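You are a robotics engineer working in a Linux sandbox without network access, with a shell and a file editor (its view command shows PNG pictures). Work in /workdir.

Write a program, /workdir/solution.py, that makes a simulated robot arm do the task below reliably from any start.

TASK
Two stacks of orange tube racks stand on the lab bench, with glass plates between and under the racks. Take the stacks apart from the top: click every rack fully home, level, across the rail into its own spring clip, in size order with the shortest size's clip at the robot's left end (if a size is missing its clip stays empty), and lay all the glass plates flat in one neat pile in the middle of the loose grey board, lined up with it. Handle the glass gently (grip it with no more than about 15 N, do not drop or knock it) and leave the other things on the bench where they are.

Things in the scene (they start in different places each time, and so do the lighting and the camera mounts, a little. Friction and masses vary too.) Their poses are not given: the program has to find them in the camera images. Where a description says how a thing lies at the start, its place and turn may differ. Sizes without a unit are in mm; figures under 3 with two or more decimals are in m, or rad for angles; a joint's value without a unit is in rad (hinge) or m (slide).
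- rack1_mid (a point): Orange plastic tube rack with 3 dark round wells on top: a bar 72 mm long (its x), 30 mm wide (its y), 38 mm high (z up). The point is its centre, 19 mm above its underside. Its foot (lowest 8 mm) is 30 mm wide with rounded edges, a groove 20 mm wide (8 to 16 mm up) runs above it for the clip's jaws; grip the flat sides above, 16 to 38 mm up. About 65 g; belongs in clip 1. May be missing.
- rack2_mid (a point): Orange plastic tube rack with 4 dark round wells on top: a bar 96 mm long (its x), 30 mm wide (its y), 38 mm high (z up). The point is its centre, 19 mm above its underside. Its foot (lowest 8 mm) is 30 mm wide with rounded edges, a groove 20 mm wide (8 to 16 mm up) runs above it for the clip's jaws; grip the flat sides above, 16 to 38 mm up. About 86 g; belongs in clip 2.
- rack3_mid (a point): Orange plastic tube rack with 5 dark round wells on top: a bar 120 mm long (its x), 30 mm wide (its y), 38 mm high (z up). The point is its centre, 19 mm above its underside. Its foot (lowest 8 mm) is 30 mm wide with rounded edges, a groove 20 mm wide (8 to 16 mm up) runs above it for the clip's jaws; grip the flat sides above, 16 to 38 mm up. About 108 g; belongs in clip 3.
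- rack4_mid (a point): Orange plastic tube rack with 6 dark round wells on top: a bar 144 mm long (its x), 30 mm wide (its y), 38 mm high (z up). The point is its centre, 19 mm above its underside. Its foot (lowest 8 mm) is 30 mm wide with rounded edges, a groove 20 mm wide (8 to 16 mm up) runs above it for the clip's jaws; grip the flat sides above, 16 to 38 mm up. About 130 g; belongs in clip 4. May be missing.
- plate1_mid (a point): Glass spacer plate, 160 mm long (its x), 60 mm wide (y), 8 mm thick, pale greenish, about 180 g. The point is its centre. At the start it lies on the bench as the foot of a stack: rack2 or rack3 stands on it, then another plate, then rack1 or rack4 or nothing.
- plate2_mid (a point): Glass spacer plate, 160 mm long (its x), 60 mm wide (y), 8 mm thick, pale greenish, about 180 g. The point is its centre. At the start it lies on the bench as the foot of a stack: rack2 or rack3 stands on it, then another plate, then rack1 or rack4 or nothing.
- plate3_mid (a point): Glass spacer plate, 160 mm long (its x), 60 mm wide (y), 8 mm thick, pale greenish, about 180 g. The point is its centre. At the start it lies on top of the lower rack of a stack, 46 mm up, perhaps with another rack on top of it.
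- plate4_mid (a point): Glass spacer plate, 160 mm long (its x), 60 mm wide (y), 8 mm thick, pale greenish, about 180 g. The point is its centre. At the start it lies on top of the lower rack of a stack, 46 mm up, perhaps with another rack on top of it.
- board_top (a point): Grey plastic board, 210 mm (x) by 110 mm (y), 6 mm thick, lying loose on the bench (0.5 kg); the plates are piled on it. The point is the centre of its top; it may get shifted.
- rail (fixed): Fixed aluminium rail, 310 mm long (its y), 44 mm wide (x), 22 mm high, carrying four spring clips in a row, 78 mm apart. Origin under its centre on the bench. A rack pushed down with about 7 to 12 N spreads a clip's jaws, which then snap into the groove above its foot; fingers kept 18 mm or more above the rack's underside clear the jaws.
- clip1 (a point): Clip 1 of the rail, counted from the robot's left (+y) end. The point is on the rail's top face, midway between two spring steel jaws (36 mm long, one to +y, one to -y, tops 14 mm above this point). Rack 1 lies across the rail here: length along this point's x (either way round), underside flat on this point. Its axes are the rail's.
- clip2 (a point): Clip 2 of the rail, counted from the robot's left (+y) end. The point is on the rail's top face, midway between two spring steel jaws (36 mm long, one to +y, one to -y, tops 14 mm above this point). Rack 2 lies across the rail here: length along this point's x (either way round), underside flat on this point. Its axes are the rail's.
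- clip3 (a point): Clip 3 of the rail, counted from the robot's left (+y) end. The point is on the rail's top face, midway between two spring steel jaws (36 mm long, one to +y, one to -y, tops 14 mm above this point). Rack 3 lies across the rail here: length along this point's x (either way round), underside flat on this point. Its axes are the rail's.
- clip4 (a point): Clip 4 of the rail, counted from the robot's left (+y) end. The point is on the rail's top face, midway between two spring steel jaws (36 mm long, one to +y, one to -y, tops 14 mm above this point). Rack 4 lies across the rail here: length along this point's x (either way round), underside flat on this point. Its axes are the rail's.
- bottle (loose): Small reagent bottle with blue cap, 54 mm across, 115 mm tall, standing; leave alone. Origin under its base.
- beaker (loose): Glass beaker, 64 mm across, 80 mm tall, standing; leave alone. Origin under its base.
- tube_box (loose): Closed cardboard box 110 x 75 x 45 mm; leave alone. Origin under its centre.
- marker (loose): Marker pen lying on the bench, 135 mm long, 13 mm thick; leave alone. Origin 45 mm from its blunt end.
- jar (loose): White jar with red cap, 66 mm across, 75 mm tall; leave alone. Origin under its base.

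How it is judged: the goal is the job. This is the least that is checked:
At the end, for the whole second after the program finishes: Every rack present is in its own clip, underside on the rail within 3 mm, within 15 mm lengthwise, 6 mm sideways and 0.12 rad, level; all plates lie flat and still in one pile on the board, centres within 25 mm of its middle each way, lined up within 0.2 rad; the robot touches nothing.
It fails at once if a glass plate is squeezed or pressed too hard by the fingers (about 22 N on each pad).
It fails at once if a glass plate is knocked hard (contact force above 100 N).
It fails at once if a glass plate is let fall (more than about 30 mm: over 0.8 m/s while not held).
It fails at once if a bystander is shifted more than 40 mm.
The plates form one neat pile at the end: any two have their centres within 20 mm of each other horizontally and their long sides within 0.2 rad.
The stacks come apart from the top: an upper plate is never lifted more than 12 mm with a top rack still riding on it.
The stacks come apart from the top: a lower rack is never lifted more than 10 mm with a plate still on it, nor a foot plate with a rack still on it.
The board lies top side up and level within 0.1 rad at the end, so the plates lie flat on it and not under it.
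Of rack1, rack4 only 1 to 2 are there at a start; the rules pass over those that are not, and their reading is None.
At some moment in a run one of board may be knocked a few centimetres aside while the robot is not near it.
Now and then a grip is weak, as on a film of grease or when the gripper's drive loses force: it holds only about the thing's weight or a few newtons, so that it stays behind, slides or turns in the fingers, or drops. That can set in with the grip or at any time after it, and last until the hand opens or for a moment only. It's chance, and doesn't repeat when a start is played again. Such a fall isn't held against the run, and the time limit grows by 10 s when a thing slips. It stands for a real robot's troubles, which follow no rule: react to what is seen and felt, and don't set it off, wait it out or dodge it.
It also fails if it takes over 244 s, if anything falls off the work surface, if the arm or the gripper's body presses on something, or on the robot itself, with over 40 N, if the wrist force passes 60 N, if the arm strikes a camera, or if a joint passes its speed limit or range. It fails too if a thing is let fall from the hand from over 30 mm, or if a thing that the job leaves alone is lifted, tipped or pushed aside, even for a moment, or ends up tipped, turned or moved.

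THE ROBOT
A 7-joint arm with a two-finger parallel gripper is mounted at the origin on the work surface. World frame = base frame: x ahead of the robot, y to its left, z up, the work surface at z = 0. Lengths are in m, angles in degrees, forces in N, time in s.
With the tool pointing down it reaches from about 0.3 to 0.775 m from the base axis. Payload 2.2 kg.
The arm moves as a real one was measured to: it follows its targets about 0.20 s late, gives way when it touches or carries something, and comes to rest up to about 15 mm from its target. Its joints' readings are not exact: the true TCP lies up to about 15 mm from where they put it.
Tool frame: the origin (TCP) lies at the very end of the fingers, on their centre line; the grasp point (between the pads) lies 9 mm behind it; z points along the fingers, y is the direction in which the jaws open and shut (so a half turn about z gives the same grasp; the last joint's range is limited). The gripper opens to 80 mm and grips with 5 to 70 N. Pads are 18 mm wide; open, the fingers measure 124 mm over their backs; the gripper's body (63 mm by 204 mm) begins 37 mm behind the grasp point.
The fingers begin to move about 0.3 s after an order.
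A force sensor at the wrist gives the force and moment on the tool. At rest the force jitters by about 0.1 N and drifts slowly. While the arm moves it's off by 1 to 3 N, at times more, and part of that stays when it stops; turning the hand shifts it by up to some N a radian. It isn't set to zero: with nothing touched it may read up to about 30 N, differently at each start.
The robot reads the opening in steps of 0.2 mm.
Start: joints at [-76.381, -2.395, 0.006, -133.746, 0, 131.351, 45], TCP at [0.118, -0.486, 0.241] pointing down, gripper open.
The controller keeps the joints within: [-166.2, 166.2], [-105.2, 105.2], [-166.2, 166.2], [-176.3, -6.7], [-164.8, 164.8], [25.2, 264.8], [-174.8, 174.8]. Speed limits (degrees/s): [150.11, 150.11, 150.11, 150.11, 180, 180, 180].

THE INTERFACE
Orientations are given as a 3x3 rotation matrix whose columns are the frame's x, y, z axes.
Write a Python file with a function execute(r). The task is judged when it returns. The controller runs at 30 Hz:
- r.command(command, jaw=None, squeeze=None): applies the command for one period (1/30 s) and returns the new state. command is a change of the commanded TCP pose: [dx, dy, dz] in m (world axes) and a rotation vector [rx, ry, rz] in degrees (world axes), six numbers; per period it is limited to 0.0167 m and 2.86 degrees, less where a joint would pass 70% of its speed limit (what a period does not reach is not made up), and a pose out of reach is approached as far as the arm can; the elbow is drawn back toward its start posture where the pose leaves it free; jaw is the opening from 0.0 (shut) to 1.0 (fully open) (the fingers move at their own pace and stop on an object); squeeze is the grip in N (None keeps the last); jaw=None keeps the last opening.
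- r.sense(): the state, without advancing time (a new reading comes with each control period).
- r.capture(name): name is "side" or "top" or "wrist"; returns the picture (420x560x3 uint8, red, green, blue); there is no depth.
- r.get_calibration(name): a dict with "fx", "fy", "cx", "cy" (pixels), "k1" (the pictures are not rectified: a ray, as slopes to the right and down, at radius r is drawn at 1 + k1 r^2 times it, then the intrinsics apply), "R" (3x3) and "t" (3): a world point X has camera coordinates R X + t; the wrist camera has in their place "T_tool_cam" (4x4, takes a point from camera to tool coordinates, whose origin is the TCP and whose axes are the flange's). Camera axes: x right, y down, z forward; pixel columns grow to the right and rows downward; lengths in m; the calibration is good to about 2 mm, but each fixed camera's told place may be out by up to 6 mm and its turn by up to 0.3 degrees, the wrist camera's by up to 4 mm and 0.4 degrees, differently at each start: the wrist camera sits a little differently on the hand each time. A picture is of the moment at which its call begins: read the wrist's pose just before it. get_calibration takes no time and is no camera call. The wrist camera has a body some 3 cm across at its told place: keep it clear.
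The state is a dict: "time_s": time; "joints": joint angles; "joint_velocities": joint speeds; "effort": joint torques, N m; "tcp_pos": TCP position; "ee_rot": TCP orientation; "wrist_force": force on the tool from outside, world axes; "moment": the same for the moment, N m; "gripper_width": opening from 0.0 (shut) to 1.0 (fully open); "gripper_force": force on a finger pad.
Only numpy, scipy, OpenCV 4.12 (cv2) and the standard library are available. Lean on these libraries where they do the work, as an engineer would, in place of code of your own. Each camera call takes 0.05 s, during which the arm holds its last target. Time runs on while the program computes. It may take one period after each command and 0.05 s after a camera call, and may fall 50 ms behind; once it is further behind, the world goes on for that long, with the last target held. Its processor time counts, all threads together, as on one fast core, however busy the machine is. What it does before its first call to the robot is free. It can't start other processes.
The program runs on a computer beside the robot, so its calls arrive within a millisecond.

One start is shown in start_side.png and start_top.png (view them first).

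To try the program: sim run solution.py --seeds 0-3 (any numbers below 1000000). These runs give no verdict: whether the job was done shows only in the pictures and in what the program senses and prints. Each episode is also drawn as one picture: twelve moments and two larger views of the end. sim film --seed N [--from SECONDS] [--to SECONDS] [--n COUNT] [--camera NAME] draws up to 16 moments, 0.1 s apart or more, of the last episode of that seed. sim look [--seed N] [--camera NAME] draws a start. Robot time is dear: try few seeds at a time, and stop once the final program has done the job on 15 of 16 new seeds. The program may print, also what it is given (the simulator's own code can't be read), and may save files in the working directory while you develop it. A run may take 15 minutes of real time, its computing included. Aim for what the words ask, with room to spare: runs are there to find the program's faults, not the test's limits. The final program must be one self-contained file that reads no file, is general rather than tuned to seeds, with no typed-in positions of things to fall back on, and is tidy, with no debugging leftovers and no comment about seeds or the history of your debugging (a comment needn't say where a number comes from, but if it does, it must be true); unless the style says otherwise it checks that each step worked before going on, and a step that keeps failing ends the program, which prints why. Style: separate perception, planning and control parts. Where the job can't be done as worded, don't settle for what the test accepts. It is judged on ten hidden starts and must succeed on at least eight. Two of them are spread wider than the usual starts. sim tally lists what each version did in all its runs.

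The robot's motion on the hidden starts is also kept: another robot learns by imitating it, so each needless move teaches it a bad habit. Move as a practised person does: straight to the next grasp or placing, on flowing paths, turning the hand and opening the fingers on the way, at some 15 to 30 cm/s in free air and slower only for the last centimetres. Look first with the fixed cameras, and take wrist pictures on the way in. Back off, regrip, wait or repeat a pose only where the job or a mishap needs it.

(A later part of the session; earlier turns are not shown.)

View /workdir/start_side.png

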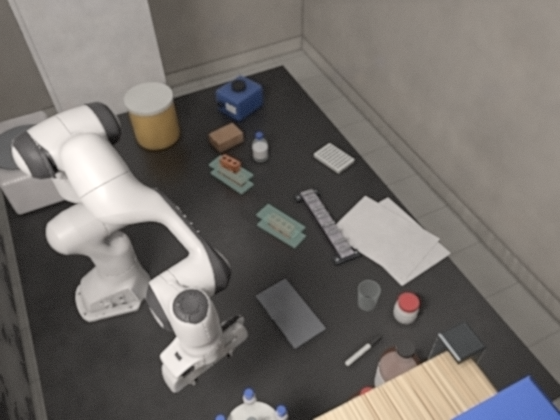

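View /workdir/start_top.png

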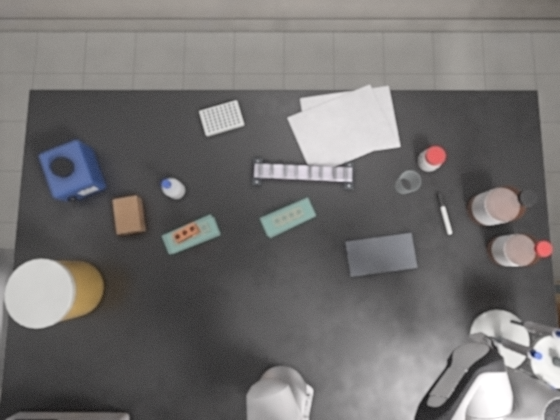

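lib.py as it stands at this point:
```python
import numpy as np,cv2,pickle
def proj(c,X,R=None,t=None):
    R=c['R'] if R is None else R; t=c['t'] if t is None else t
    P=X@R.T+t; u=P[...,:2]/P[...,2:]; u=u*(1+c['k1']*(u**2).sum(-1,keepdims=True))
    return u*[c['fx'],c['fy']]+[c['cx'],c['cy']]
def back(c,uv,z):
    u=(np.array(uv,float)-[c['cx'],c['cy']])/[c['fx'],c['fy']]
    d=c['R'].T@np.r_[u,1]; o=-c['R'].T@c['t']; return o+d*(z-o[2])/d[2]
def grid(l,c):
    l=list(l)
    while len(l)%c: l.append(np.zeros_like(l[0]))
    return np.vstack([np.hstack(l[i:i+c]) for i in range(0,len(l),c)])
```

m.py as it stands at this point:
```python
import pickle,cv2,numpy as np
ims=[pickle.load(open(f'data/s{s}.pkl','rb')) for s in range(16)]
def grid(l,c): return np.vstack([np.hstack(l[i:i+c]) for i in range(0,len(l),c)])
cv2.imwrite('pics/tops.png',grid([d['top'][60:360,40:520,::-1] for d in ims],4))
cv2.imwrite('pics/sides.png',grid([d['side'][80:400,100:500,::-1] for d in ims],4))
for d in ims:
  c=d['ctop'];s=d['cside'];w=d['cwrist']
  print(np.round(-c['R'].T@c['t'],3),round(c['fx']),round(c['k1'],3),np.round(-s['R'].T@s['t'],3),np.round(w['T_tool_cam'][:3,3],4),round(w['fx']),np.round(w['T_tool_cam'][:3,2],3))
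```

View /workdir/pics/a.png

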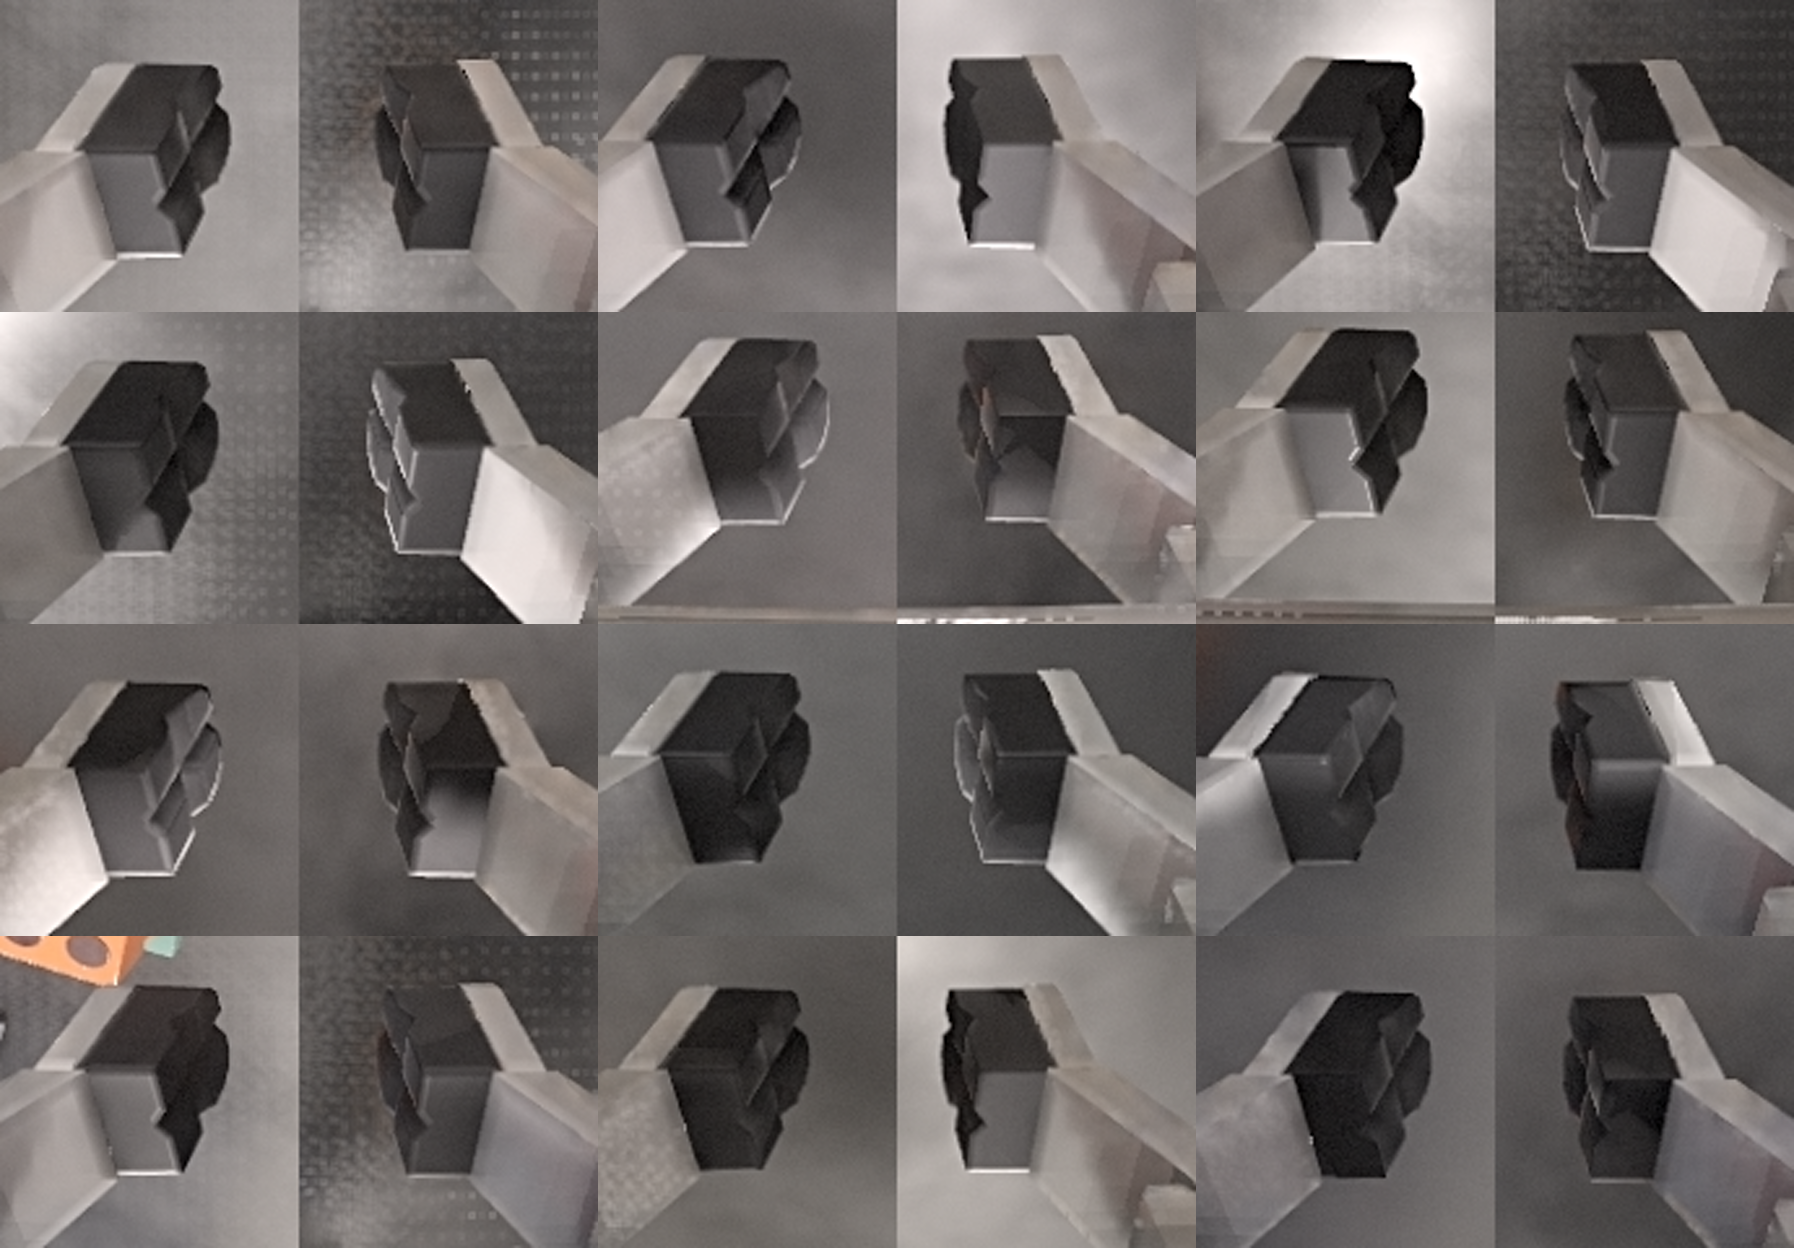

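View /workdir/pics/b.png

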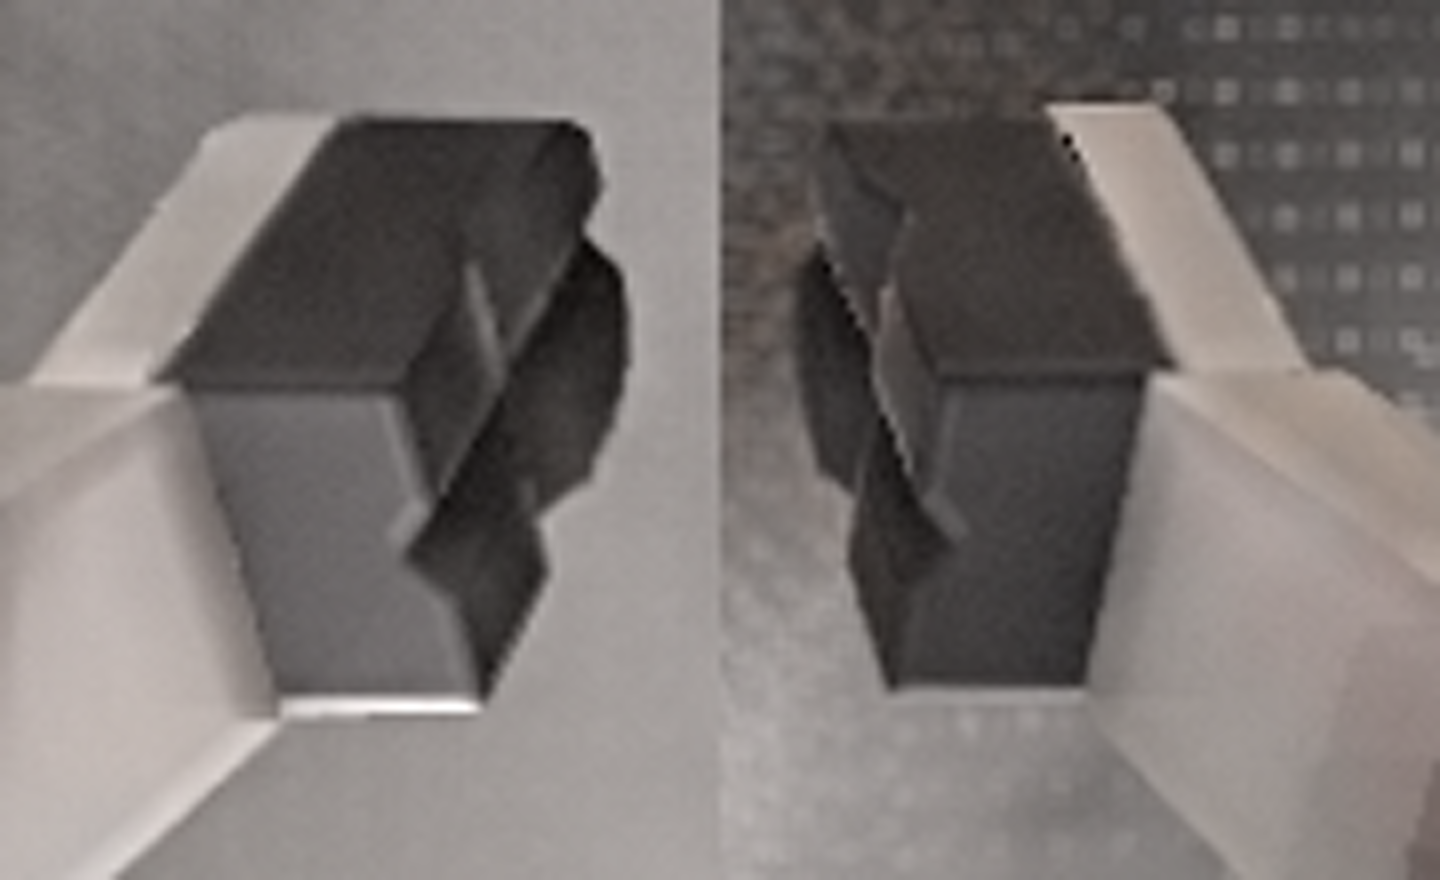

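```bash
cd /workdir; cat > p0.py <<'E'
import cv2
import numpy as np
from scipy.optimize import least_squares
from scipy.spatial.transform import Rotation
cv2.setNumThreads(1)
PLATE = np.array([0.160, 0.060, 0.008])
BOARD = np.array([0.210, 0.110, 0.006])
RAIL = np.array([0.044, 0.310, 0.022])
RACK = {k: np.array([0.048 + 0.024 * k, 0.030, 0.038]) for k in (1, 2, 3, 4)}

def frame(pos, yaw=0.0):
    T = np.eye(4)
    T[:2, :2] = [[np.cos(yaw), -np.sin(yaw)], [np.sin(yaw), np.cos(yaw)]]
    T[:3, 3] = pos
    return T
def apply(T, X):
    return np.asarray(X) @ T[:3, :3].T + T[:3, 3]
def yaw_of(T):
    return np.arctan2(T[1, 0], T[0, 0])

class View:
    def __init__(self, image, cal, pose=None):
        if pose is None:
            pose = np.eye(4)
            pose[:3, :3], pose[:3, 3] = cal["R"].T, -cal["R"].T @ cal["t"]
        self.pose, self.k1 = pose, cal["k1"]
        self.f, self.c = np.array([cal["fx"], cal["fy"]]), np.array([cal["cx"], cal["cy"]])
        r, g, b = cv2.split(image.astype(np.float32))
        self.image = image
        self.grey, self.green, self.blue = (r + g + b) / 3, g - r, b - r
        hsv = cv2.cvtColor(image, cv2.COLOR_RGB2HSV)
        self.hsv = hsv
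        self.orange = cv2.inRange(hsv, (5, 100, 50), (17, 255, 255))
        self.clear = np.ones(self.grey.shape, np.float32)

    def project(self, X, pose=None):
        pose = self.pose if pose is None else pose
        P = (X - pose[:3, 3]) @ pose[:3, :3]
        u = np.clip(P[..., :2] / np.maximum(P[..., 2:], 1e-3), -2, 2)
        return u * (1 + self.k1 * (u[..., :1] ** 2 + u[..., 1:] ** 2)) * self.f + self.c

    def to_plane(self, uv, z):
        d = u = (np.asarray(uv, float) - self.c) / self.f
        for _ in range(3):
            u = d / (1 + self.k1 * (u ** 2).sum(-1, keepdims=True))
        ray = np.concatenate([u, np.ones_like(u[..., :1])], -1) @ self.pose[:3, :3].T
        return self.pose[:3, 3] + ray * (z - self.pose[2, 3]) / ray[..., 2:]

def sample(image, uv):
    return cv2.remap(image, uv.astype(np.float32), None, cv2.INTER_LINEAR)

def search_outline(layers, guess, size, span, turns, res, contrast, signed=True, floor=None):
    """layers: (view, feature)"""
    half = np.round(size[:2] / 2 / res).astype(int)
    free = int(np.ceil(span / res))
    ext = half + free + 2
    n = int(np.hypot(*ext)) + 1
    axis = np.arange(-n, n + 1) * res
    X = apply(guess, np.stack(np.broadcast_arrays(axis[None], axis[:, None], 0.0), -1))
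    patches = []
    for view, feature in layers:
        uv = view.project(X)
        patches.append(cv2.merge([sample(feature, uv), cv2.erode(sample(view.clear, uv), np.ones((3, 3)))]))
    best = (-np.inf, None)
    for turn in turns:
        A = frame((0, 0, 0), turn)[:2, :2]
        M = np.c_[A, n - A @ ext]
        sides = 0
        for patch in patches:
            f, ok = cv2.split(cv2.warpAffine(patch, M, tuple(2 * ext + 1), flags=cv2.INTER_LINEAR | cv2.WARP_INVERSE_MAP))
            gx, gy = cv2.Sobel(f, -1, 1, 0, scale=0.25), cv2.Sobel(f, -1, 0, 1, scale=0.25)
            w = ok / np.sqrt(gx * gx + gy * gy + contrast ** 2)
            ex = cv2.blur(gx * w, (1, 2 * half[1] - 1))
            ey = cv2.blur(gy * w, (2 * half[0] - 1, 1))
            cut = lambda e, i, j: e[ext[1] + j - free:ext[1] + j + free + 1, ext[0] + i - free:ext[0] + i + free + 1]
            s = np.stack([cut(ex, -half[0], 0), -cut(ex, half[0], 0), cut(ey, 0, -half[1]), -cut(ey, 0, half[1])])
            sides = sides + (s if signed else np.abs(s))
        sides /= len(patches)
        score = sides.mean(0) if floor is None else (1 - floor) * sides.mean(0) + floor * sides.min(0)
        _, top, _, at = cv2.minMaxLoc(score)
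        if top > best[0]:
            best = (top, guess @ frame((0, 0, 0), turn) @ frame(np.r_[(np.array(at) - free) * res, 0]))
    return best
E
cat > t0.py <<'E'
from p0 import *
import pickle,time,sys
from lib import grid
def draw(im,v,T,size,col,k=3):
    c=np.array([[1,1,0],[1,-1,0],[-1,-1,0],[-1,1,0]])*size/2
    cv2.polylines(im,[np.round(((v.project(apply(T,c))+.5)*k-.5)*16).astype(np.int32)],True,col,1,cv2.LINE_AA,4)
out=[];res={}
for s in range(48):
    d=pickle.load(open(f'data/s{s}.pkl','rb')); t0=time.process_time()
    top,side=View(d['top'],d['ctop']),View(d['side'],d['cside'])
    vs=(top,side)
    a,rail=search_outline([(v,v.grey) for v in vs],frame((.55,0,.022)),RAIL,.35,np.radians(np.arange(-45,46,2.5)),.005,25,floor=.3)
    b,board=search_outline([(v,v.grey+4*v.blue) for v in vs],frame((.5,0,.006),np.pi/2),BOARD,.5,np.radians(np.arange(-90,90,4)),.005,12,floor=.5)
    t1=time.process_time()
    g=cv2.GaussianBlur(top.green,(0,0),.7)
    m=(g-np.median(g)>14).astype(np.uint8)&(top.blue-top.green<3)
    m=cv2.morphologyEx(m,cv2.MORPH_CLOSE,cv2.getStructuringElement(cv2.MORPH_ELLIPSE,(15,15)))
    n,lab,st,ce=cv2.connectedComponentsWithStats(m)
    idx=1+np.argsort(-st[1:,4])
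    im=cv2.resize(d['top'][:,:,::-1],None,fx=2,fy=2)
    draw(im,top,rail,RAIL,(0,0,255),2);draw(im,top,board,BOARD,(255,0,0),2)
    for v in vs: v.clear[cv2.dilate(v.orange,np.ones((3,3)))>0]=0
    info=[];pl=[]
    for i in idx[:2]:
        yy,xx=np.nonzero(lab==i);P=top.to_plane(np.c_[xx,yy],.03)
        (cx,cy),(w,h),an=cv2.minAreaRect(P[:,:2].astype(np.float32)); an=np.radians(an+(90 if h>w else 0))
        for z,col in((.054,(0,255,255)),(.008,(255,0,255))):
            sc,T=search_outline([(v,v.green) for v in vs],frame((cx,cy,z),an),PLATE,.035,np.radians(np.arange(-39,40,3)),.003,8)
            draw(im,top,T,PLATE,col,2); info.append(round(sc,2));pl.append(T)
    res[s]=(rail,board,pl)
    print(s,round(a,2),round(b,2),st[idx[:4],4],info,round(t1-t0,2),round(time.process_time()-t1,2))
    out.append(im[220:640,180:940])
pickle.dump(res,open('data/coarse.pkl','wb'))
for k in range(2): cv2.imwrite(f'pics/c{k}.png',cv2.resize(grid(out[k*24:k*24+24],4),None,fx=.66,fy=.66,interpolation=cv2.INTER_AREA))
E
python3 t0.py
```

View /workdir/pics/c0.png

```text
0 0.55 0.92 [688 509] [0.4, 0.42, 0.22, 0.27] 0.16 0.04
1 0.58 0.82 [676 325   4] [0.37, 0.32, 0.26, 0.29] 0.13 0.04
2 0.81 0.94 [401 375 278 210] [0.47, 0.43, 0.21, 0.23] 0.13 0.03
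3 0.7 0.95 [677 249] [0.45, 0.44, 0.17, 0.26] 0.13 0.04
4 0.87 0.97 [1264  784] [0.56, 0.47, 0.52, 0.51] 0.13 0.04
5 0.86 0.97 [1283  346  329] [0.54, 0.44, 0.26, 0.35] 0.13 0.04
6 0.58 0.93 [1201  416] [0.57, 0.56, 0.26, 0.34] 0.14 0.04
7 0.8 0.94 [669 270] [0.54, 0.51, 0.15, 0.3] 0.14 0.04
8 0.73 0.87 [814 298  60] [0.45, 0.36, 0.3, 0.27] 0.13 0.04
9 0.5 0.85 [838 283] [0.33, 0.36, 0.14, 0.31] 0.13 0.03
10 0.57 0.9 [1196  166  100    2] [0.5, 0.31, 0.23, 0.22] 0.12 0.03
11 0.61 0.93 [736 361  11] [0.52, 0.49, 0.22, 0.3] 0.13 0.04
12 0.89 0.96 [1263  652] [0.46, 0.27, 0.45, 0.28] 0.12 0.04
13 0.57 0.89 [1034   86   48   28] [0.43, 0.31, 0.22, 0.27] 0.13 0.03
14 0.72 0.94 [1186  151   37   18] [0.37, 0.38, 0.25, 0.24] 0.13 0.04
15 0.83 0.96 [1146  280  274] [0.39, 0.28, 0.28, 0.35] 0.13 0.04
16 0.7 0.95 [670 225] [0.44, 0.47, 0.22, 0.3] 0.13 0.03
17 0.61 0.93 [1175  312  283] [0.52, 0.45, 0.2, 0.21] 0.13 0.04
18 0.85 0.95 [1282  316  120] [0.51, 0.48, 0.24, 0.29] 0.14 0.04
19 0.76 0.94 [1233  623] [0.51, 0.34, 0.37, 0.38] 0.14 0.03
20 0.75 0.93 [762 556] [0.31, 0.41, 0.28, 0.32] 0.16 0.04
21 0.48 0.88 [638 289] [0.41, 0.34, 0.2, 0.22] 0.16 0.04
22 0.73 0.94 [732 207  77] [0.26, 0.33, 0.27, 0.24] 0.14 0.04
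23 0.62 0.95 [664 219  81] [0.3, 0.3, 0.22, 0.23] 0.15 0.04
24 0.59 0.61 [1102  233  198] [0.4, 0.4, 0.21, 0.2] 0.15 0.04
25 0.76 0.89 [579 249] [0.33, 0.4, 0.29, 0.27] 0.15 0.04
26 0.67 0.94 [719 363] [0.53, 0.48, 0.43, 0.36] 0.15 0.04
27 0.7 0.94 [1126  672] [0.49, 0.33, 0.35, 0.4] 0.15 0.04
28 0.85 0.91 [309 258 156 152] [0.25, 0.29, 0.16, 0.17] 0.15 0.04
29 0.8 0.93 [731 247 157] [0.38, 0.38, 0.23, 0.31] 0.15 0.04
30 0.89 0.97 [456 303 257 145] [0.3, 0.32, 0.22, 0.25] 0.14 0.03
31 0.51 0.58 [1207  767] [0.49, 0.41, 0.43, 0.25] 0.15 0.04
32 0.84 0.94 [706 363] [0.47, 0.46, 0.21, 0.34] 0.2 0.04
33 0.75 0.95 [1227  718] [0.57, 0.49, 0.51, 0.46] 0.2 0.04
34 0.9 0.96 [335 291 197  97] [0.23, 0.27, 0.16, 0.28] 0.15 0.04
35 0.58 0.91 [1122  499  340] [0.47, 0.41, 0.42, 0.28] 0.22 0.04
36 0.73 0.93 [1223  664] [0.56, 0.49, 0.43, 0.45] 0.18 0.04
37 0.72 0.96 [762 391   7] [0.4, 0.5, 0.43, 0.43] 0.15 0.04
38 0.87 0.97 [633 294   1] [0.34, 0.41, 0.25, 0.32] 0.17 0.04
39 0.92 0.93 [579 321] [0.36, 0.38, 0.17, 0.36] 0.16 0.04
40 0.49 0.75 [1229  655] [0.41, 0.41, 0.43, 0.32] 0.15 0.04
41 0.78 0.92 [868 231 138] [0.35, 0.31, 0.29, 0.2] 0.17 0.04
42 0.84 0.93 [390 283 271 211] [0.43, 0.21, 0.23, 0.26] 0.16 0.04
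43 0.52 0.91 [755 305 157] [0.36, 0.36, 0.21, 0.25] 0.16 0.04
44 0.8 0.93 [344 316 230  99] [0.35, 0.31, 0.2, 0.22] 0.17 0.04
45 0.54 0.83 [1237  297    1    1] [0.43, 0.38, 0.25, 0.24] 0.18 0.04
46 0.78 0.94 [1316  541] [0.56, 0.49, 0.22, 0.4] 0.17 0.04
47 0.81 0.96 [1144  723] [0.53, 0.39, 0.49, 0.42] 0.19 0.04
```

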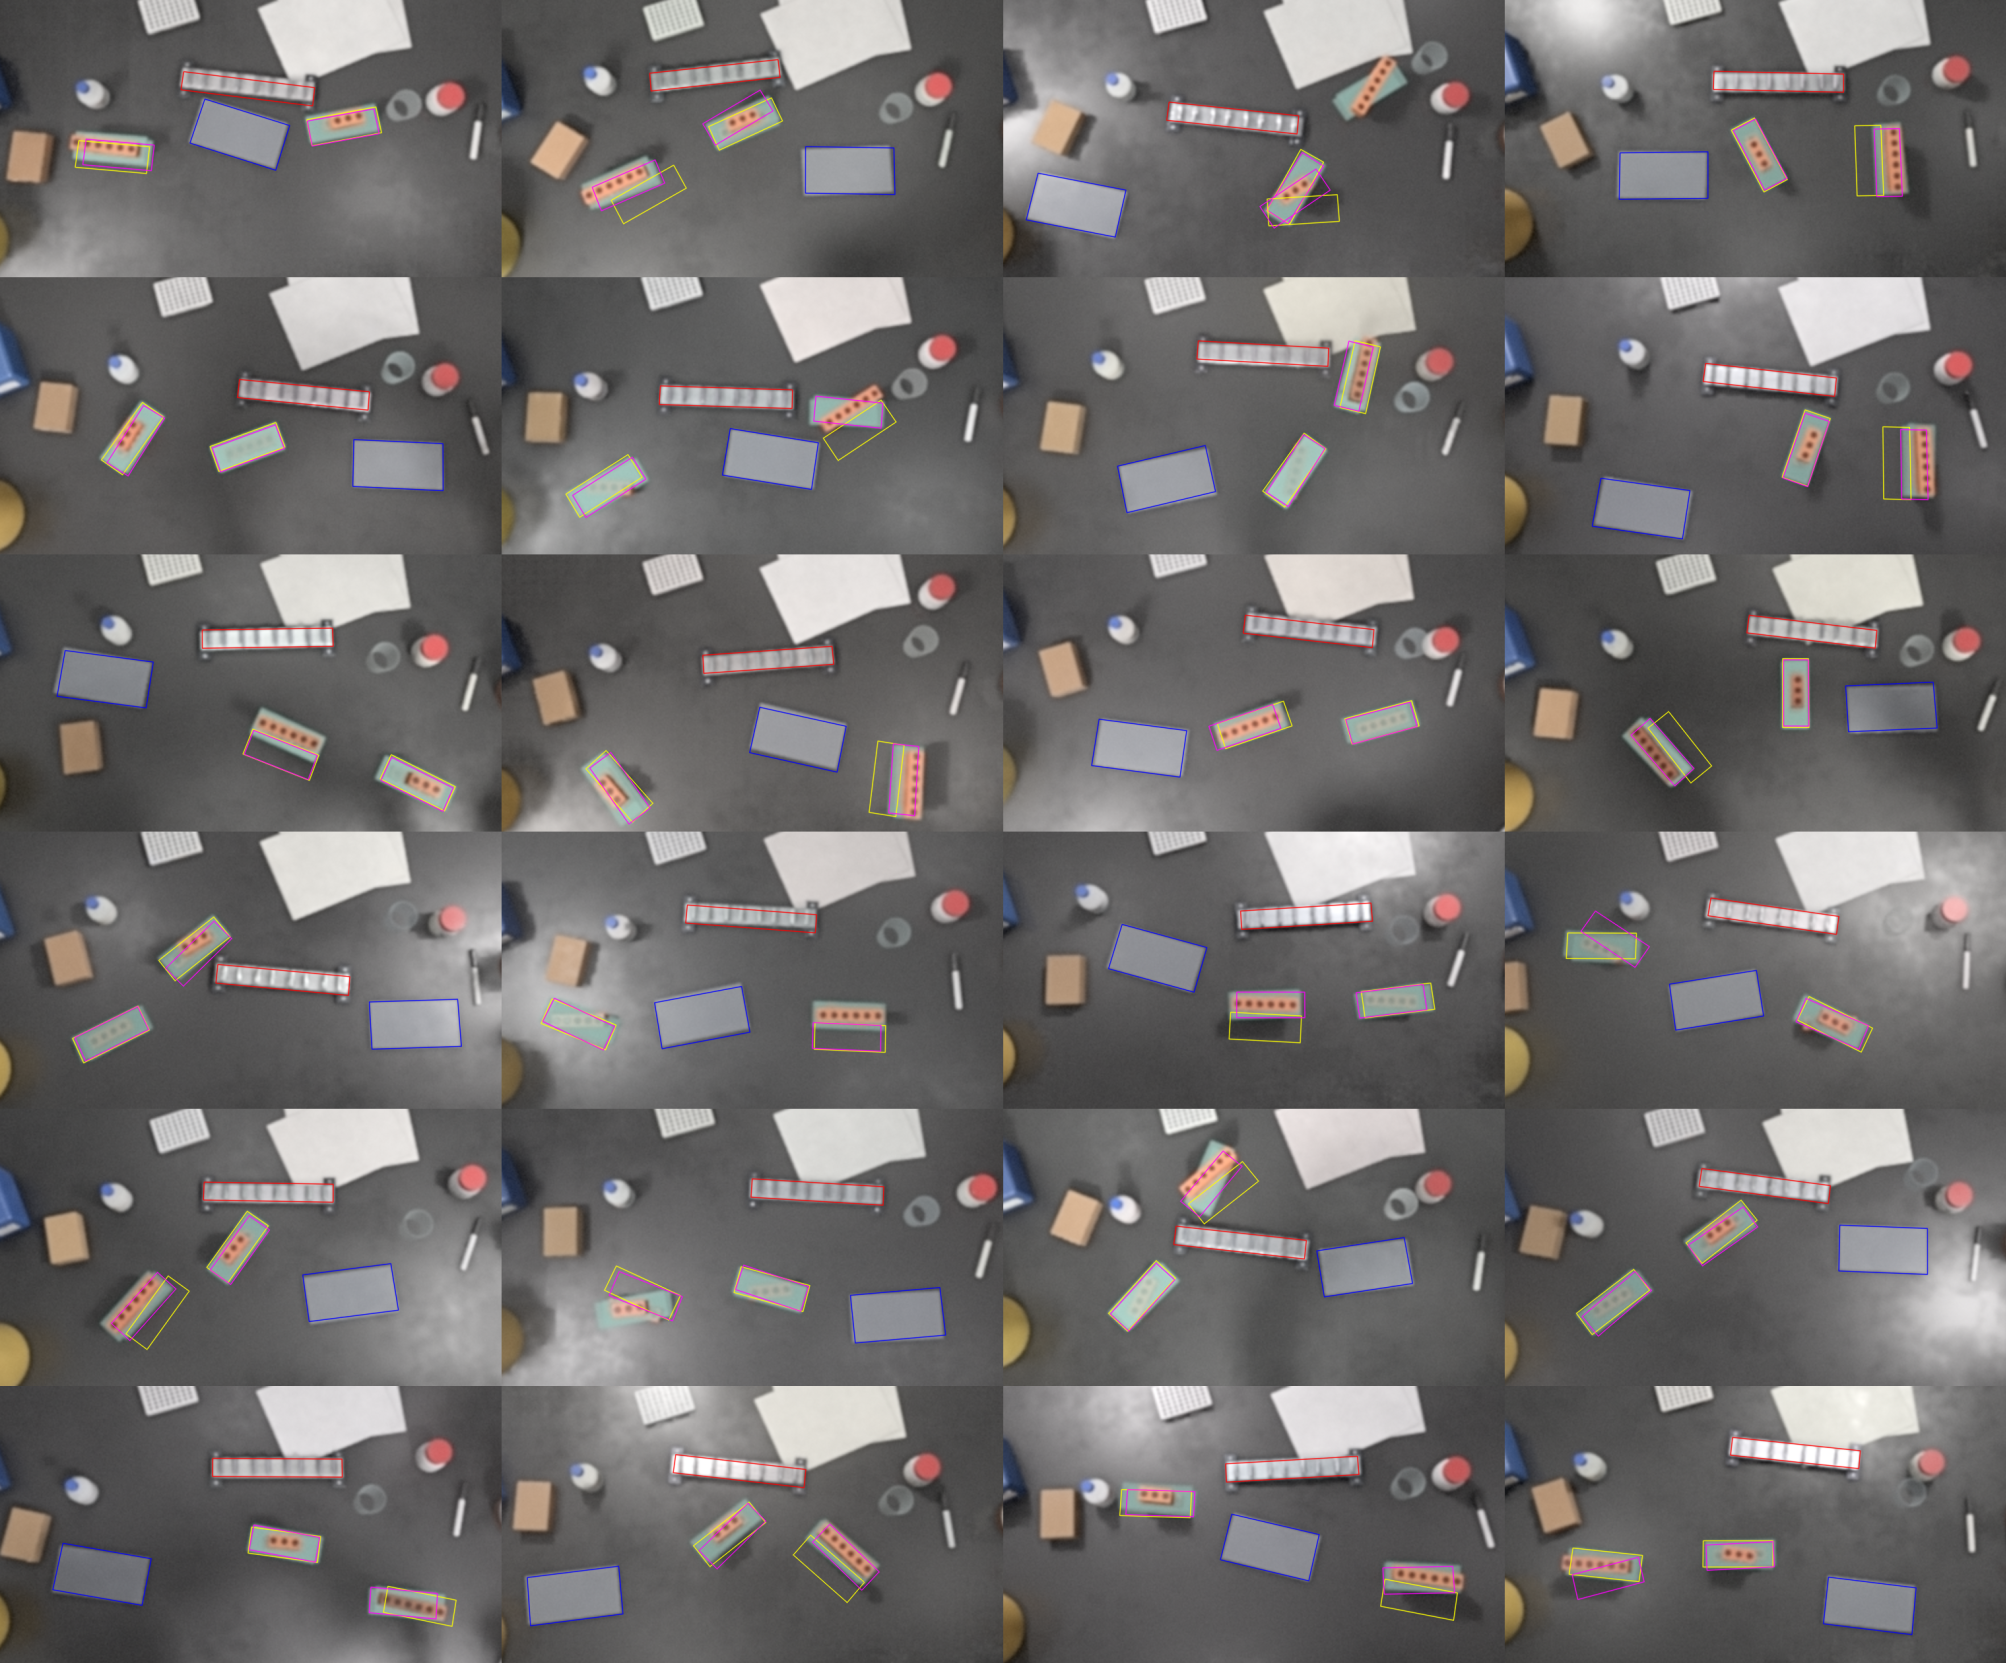

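```bash
cd /workdir; python3 - <<'E'
s=open('p0.py').read()
s=s.replace('''        r, g, b = cv2.split(image.astype(np.float32))
''','''        few = image[::8, ::8].reshape(-1, 3) + 1.0
        tint = np.median(few / few.mean(1, keepdims=True), axis=0)
        rgb = cv2.transform(image.astype(np.float32), np.diag(1 / tint))
        r, g, b = cv2.split(rgb)
        self.coloured = 4 * g - r - 3 * b
''')
s=s.replace("self.orange = cv2.inRange(hsv, (5, 100, 50), (17, 255, 255))","self.orange = ((r - g > 0.22 * r + 5) & (g - b > 0.08 * r)).astype(np.uint8)")
open('p0.py','w').write(s)
E
cat > t0.py <<'E'
from p0 import *
import pickle,time,sys
from lib import grid
def draw(im,v,T,size,col,k=3):
    c=np.array([[1,1,0],[1,-1,0],[-1,-1,0],[-1,1,0]])*size/2
    cv2.polylines(im,[np.round(((v.project(apply(T,c))+.5)*k-.5)*16).astype(np.int32)],True,col,1,cv2.LINE_AA,4)
out=[];res={};old=pickle.load(open('data/coarse.pkl','rb'))
for s in range(48):
    d=pickle.load(open(f'data/s{s}.pkl','rb')); t0=time.process_time()
    top,side=View(d['top'],d['ctop']),View(d['side'],d['cside'])
    vs=(top,side); rail,board=old[s][:2]
    t1=time.process_time()
    m=((top.green>12)&(top.coloured>25)).astype(np.float32)
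    dens=cv2.GaussianBlur(m,(0,0),15)
    im=cv2.resize(d['top'][:,:,::-1],None,fx=2,fy=2)
    im2=cv2.resize(d['side'][:,:,::-1],None,fx=2,fy=2)
    info=[];pl=[]
    for i in range(2):
        _,mx,_,at=cv2.minMaxLoc(dens); 
        P=top.to_plane(at,.054)
        sc,U=search_outline([(v,v.coloured) for v in vs],frame(P),PLATE,.06,np.radians(np.arange(-90,90,5)),.004,25)
        cv2.circle(dens,tuple(top.project(U[:3,3]).astype(int)),45,0,-1)
        sc2,F=search_outline([(v,v.coloured) for v in vs],U@frame((0,0,-.046)),PLATE,.024,np.radians(np.arange(-39,40,3)),.003,25)
        rk=[search_outline([(top,-top.green)],U@frame((0,0,.038)),RACK[k],.035,np.radians(np.arange(-48,49,4)),.003,40,floor=.5) for k in (1,4)]
        k=int(rk[1][0]>rk[0][0])
        for v,i_ in ((top,im),(side,im2)):
            draw(i_,v,U,PLATE,(0,255,255),2);draw(i_,v,F,PLATE,(255,0,255),2)
            if rk[k][0]>.5: draw(i_,v,rk[k][1],RACK[(1,4)[k]],(255,0,0),2)
        info.append(np.round([mx,sc,sc2,rk[0][0],rk[1][0]],2));pl.append((U,F,(1,4)[k] if rk[k][0]>.5 else None,rk[k][1]))
    res[s]=(rail,board,pl)
    print(s,*info,round(dens.max(),2),round(time.process_time()-t1,2))
    for U,*_ in pl:
        c=[]
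        for v,i_ in ((top,im),(side,im2)):
            c.append(cv2.getRectSubPix(i_,(160,150),tuple(v.project(U[:3,3])*2)))
        out.append(np.hstack(c))
pickle.dump(res,open('data/coarse.pkl','wb'))
for k in range(2): cv2.imwrite(f'pics/c{k}.png',grid(out[k*48:k*48+48],6))
E
python3 t0.py
```

View /workdir/pics/c0.png

```text
0 [0.25 0.44 0.34 0.52 0.15] [0.21 0.33 0.24 0.25 0.39] 0.06 0.05
1 [0.21 0.36 0.25 0.52 0.14] [0.16 0.26 0.2  0.28 0.51] 0.06 0.05
2 [0.26 0.51 0.38 0.5  0.15] [0.18 0.33 0.29 0.27 0.36] 0.08 0.05
3 [0.23 0.42 0.34 0.51 0.16] [0.12 0.26 0.26 0.26 0.46] 0.05 0.05
4 [0.52 0.45 0.33 0.08 0.04] [0.26 0.41 0.3  0.48 0.15] 0.07 0.05
5 [0.46 0.42 0.3  0.1  0.07] [0.23 0.34 0.28 0.29 0.41] 0.08 0.05
6 [0.49 0.47 0.37 0.06 0.04] [0.19 0.32 0.27 0.23 0.39] 0.09 0.05
7 [0.24 0.48 0.39 0.53 0.15] [0.13 0.32 0.28 0.24 0.41] 0.05 0.05
8 [0.33 0.46 0.32 0.44 0.14] [0.17 0.39 0.29 0.28 0.46] 0.09 0.05
9 [0.28 0.32 0.26 0.5  0.14] [0.14 0.24 0.28 0.24 0.38] 0.06 0.05
10 [0.31 0.43 0.29 0.12 0.05] [0.13 0.33 0.25 0.28 0.49] 0.06 0.05
11 [0.27 0.44 0.35 0.48 0.14] [0.18 0.2  0.18 0.23 0.44] 0.07 0.05
12 [0.32 0.36 0.26 0.12 0.06] [0.22 0.4  0.26 0.46 0.12] 0.11 0.05
13 [0.32 0.38 0.27 0.08 0.04] [0.1  0.29 0.27 0.25 0.43] 0.06 0.05
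14 [0.31 0.38 0.31 0.12 0.04] [0.12 0.3  0.25 0.28 0.5 ] 0.07 0.05
15 [0.31 0.33 0.23 0.09 0.03] [0.19 0.45 0.33 0.51 0.14] 0.06 0.05
16 [0.23 0.42 0.33 0.53 0.15] [0.12 0.18 0.14 0.26 0.37] 0.05 0.05
17 [0.32 0.49 0.37 0.12 0.05] [0.22 0.38 0.29 0.47 0.15] 0.06 0.05
18 [0.41 0.45 0.34 0.12 0.05] [0.19 0.32 0.26 0.27 0.44] 0.08 0.05
19 [0.32 0.38 0.26 0.11 0.05] [0.21 0.37 0.26 0.5  0.14] 0.09 0.05
20 [0.26 0.41 0.32 0.5  0.14] [0.2  0.36 0.27 0.18 0.29] 0.06 0.05
21 [0.23 0.37 0.31 0.49 0.14] [0.14 0.28 0.19 0.25 0.46] 0.05 0.05
22 [0.26 0.37 0.27 0.48 0.18] [0.14 0.39 0.33 0.23 0.36] 0.06 0.05
23 [0.21 0.36 0.28 0.51 0.15] [0.14 0.24 0.24 0.22 0.36] 0.06 0.05
24 [0.29 0.38 0.31 0.1  0.04] [0.17 0.32 0.21 0.24 0.41] 0.06 0.05
25 [0.18 0.4  0.34 0.49 0.14] [0.13 0.37 0.28 0.27 0.45] 0.05 0.05
26 [0.25 0.47 0.37 0.55 0.16] [0.17 0.35 0.26 0.26 0.46] 0.07 0.05
27 [0.29 0.41 0.31 0.11 0.04] [0.24 0.38 0.28 0.52 0.15] 0.07 0.05
28 [0.18 0.42 0.34 0.55 0.14] [0.13 0.28 0.26 0.27 0.45] 0.05 0.05
29 [0.24 0.39 0.28 0.53 0.15] [0.15 0.27 0.24 0.25 0.44] 0.07 0.05
30 [0.28 0.39 0.31 0.47 0.13] [0.19 0.28 0.22 0.24 0.36] 0.08 0.05
31 [0.44 0.39 0.3  0.11 0.04] [0.27 0.37 0.26 0.51 0.16] 0.1 0.05
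32 [0.23 0.43 0.36 0.49 0.16] [0.15 0.32 0.31 0.24 0.41] 0.08 0.05
33 [0.3  0.48 0.35 0.13 0.05] [0.25 0.47 0.35 0.49 0.16] 0.08 0.05
34 [0.22 0.29 0.24 0.41 0.14] [0.13 0.28 0.29 0.25 0.41] 0.07 0.05
35 [0.34 0.35 0.28 0.12 0.1 ] [0.31 0.4  0.28 0.44 0.17] 0.1 0.05
36 [0.29 0.47 0.36 0.12 0.05] [0.25 0.43 0.35 0.51 0.14] 0.06 0.05
37 [0.27 0.43 0.33 0.45 0.13] [0.2  0.3  0.29 0.25 0.44] 0.06 0.05
38 [0.21 0.41 0.33 0.43 0.15] [0.14 0.39 0.33 0.26 0.43] 0.05 0.05
39 [0.21 0.39 0.32 0.51 0.15] [0.16 0.23 0.31 0.23 0.39] 0.05 0.05
40 [0.5  0.37 0.29 0.1  0.03] [0.2  0.38 0.28 0.46 0.15] 0.09 0.05
41 [0.28 0.27 0.18 0.43 0.13] [0.15 0.26 0.2  0.26 0.41] 0.09 0.05
42 [0.26 0.42 0.26 0.41 0.15] [0.18 0.28 0.25 0.23 0.39] 0.05 0.05
43 [0.22 0.4  0.31 0.48 0.15] [0.18 0.36 0.25 0.25 0.4 ] 0.06 0.05
44 [0.22 0.41 0.31 0.52 0.14] [0.16 0.28 0.26 0.25 0.49] 0.07 0.05
45 [0.37 0.41 0.28 0.13 0.06] [0.15 0.28 0.21 0.3  0.53] 0.06 0.05
46 [0.52 0.45 0.32 0.09 0.03] [0.19 0.28 0.29 0.27 0.45] 0.07 0.05
47 [0.28 0.48 0.33 0.12 0.04] [0.26 0.45 0.31 0.49 0.14] 0.06 0.05
```

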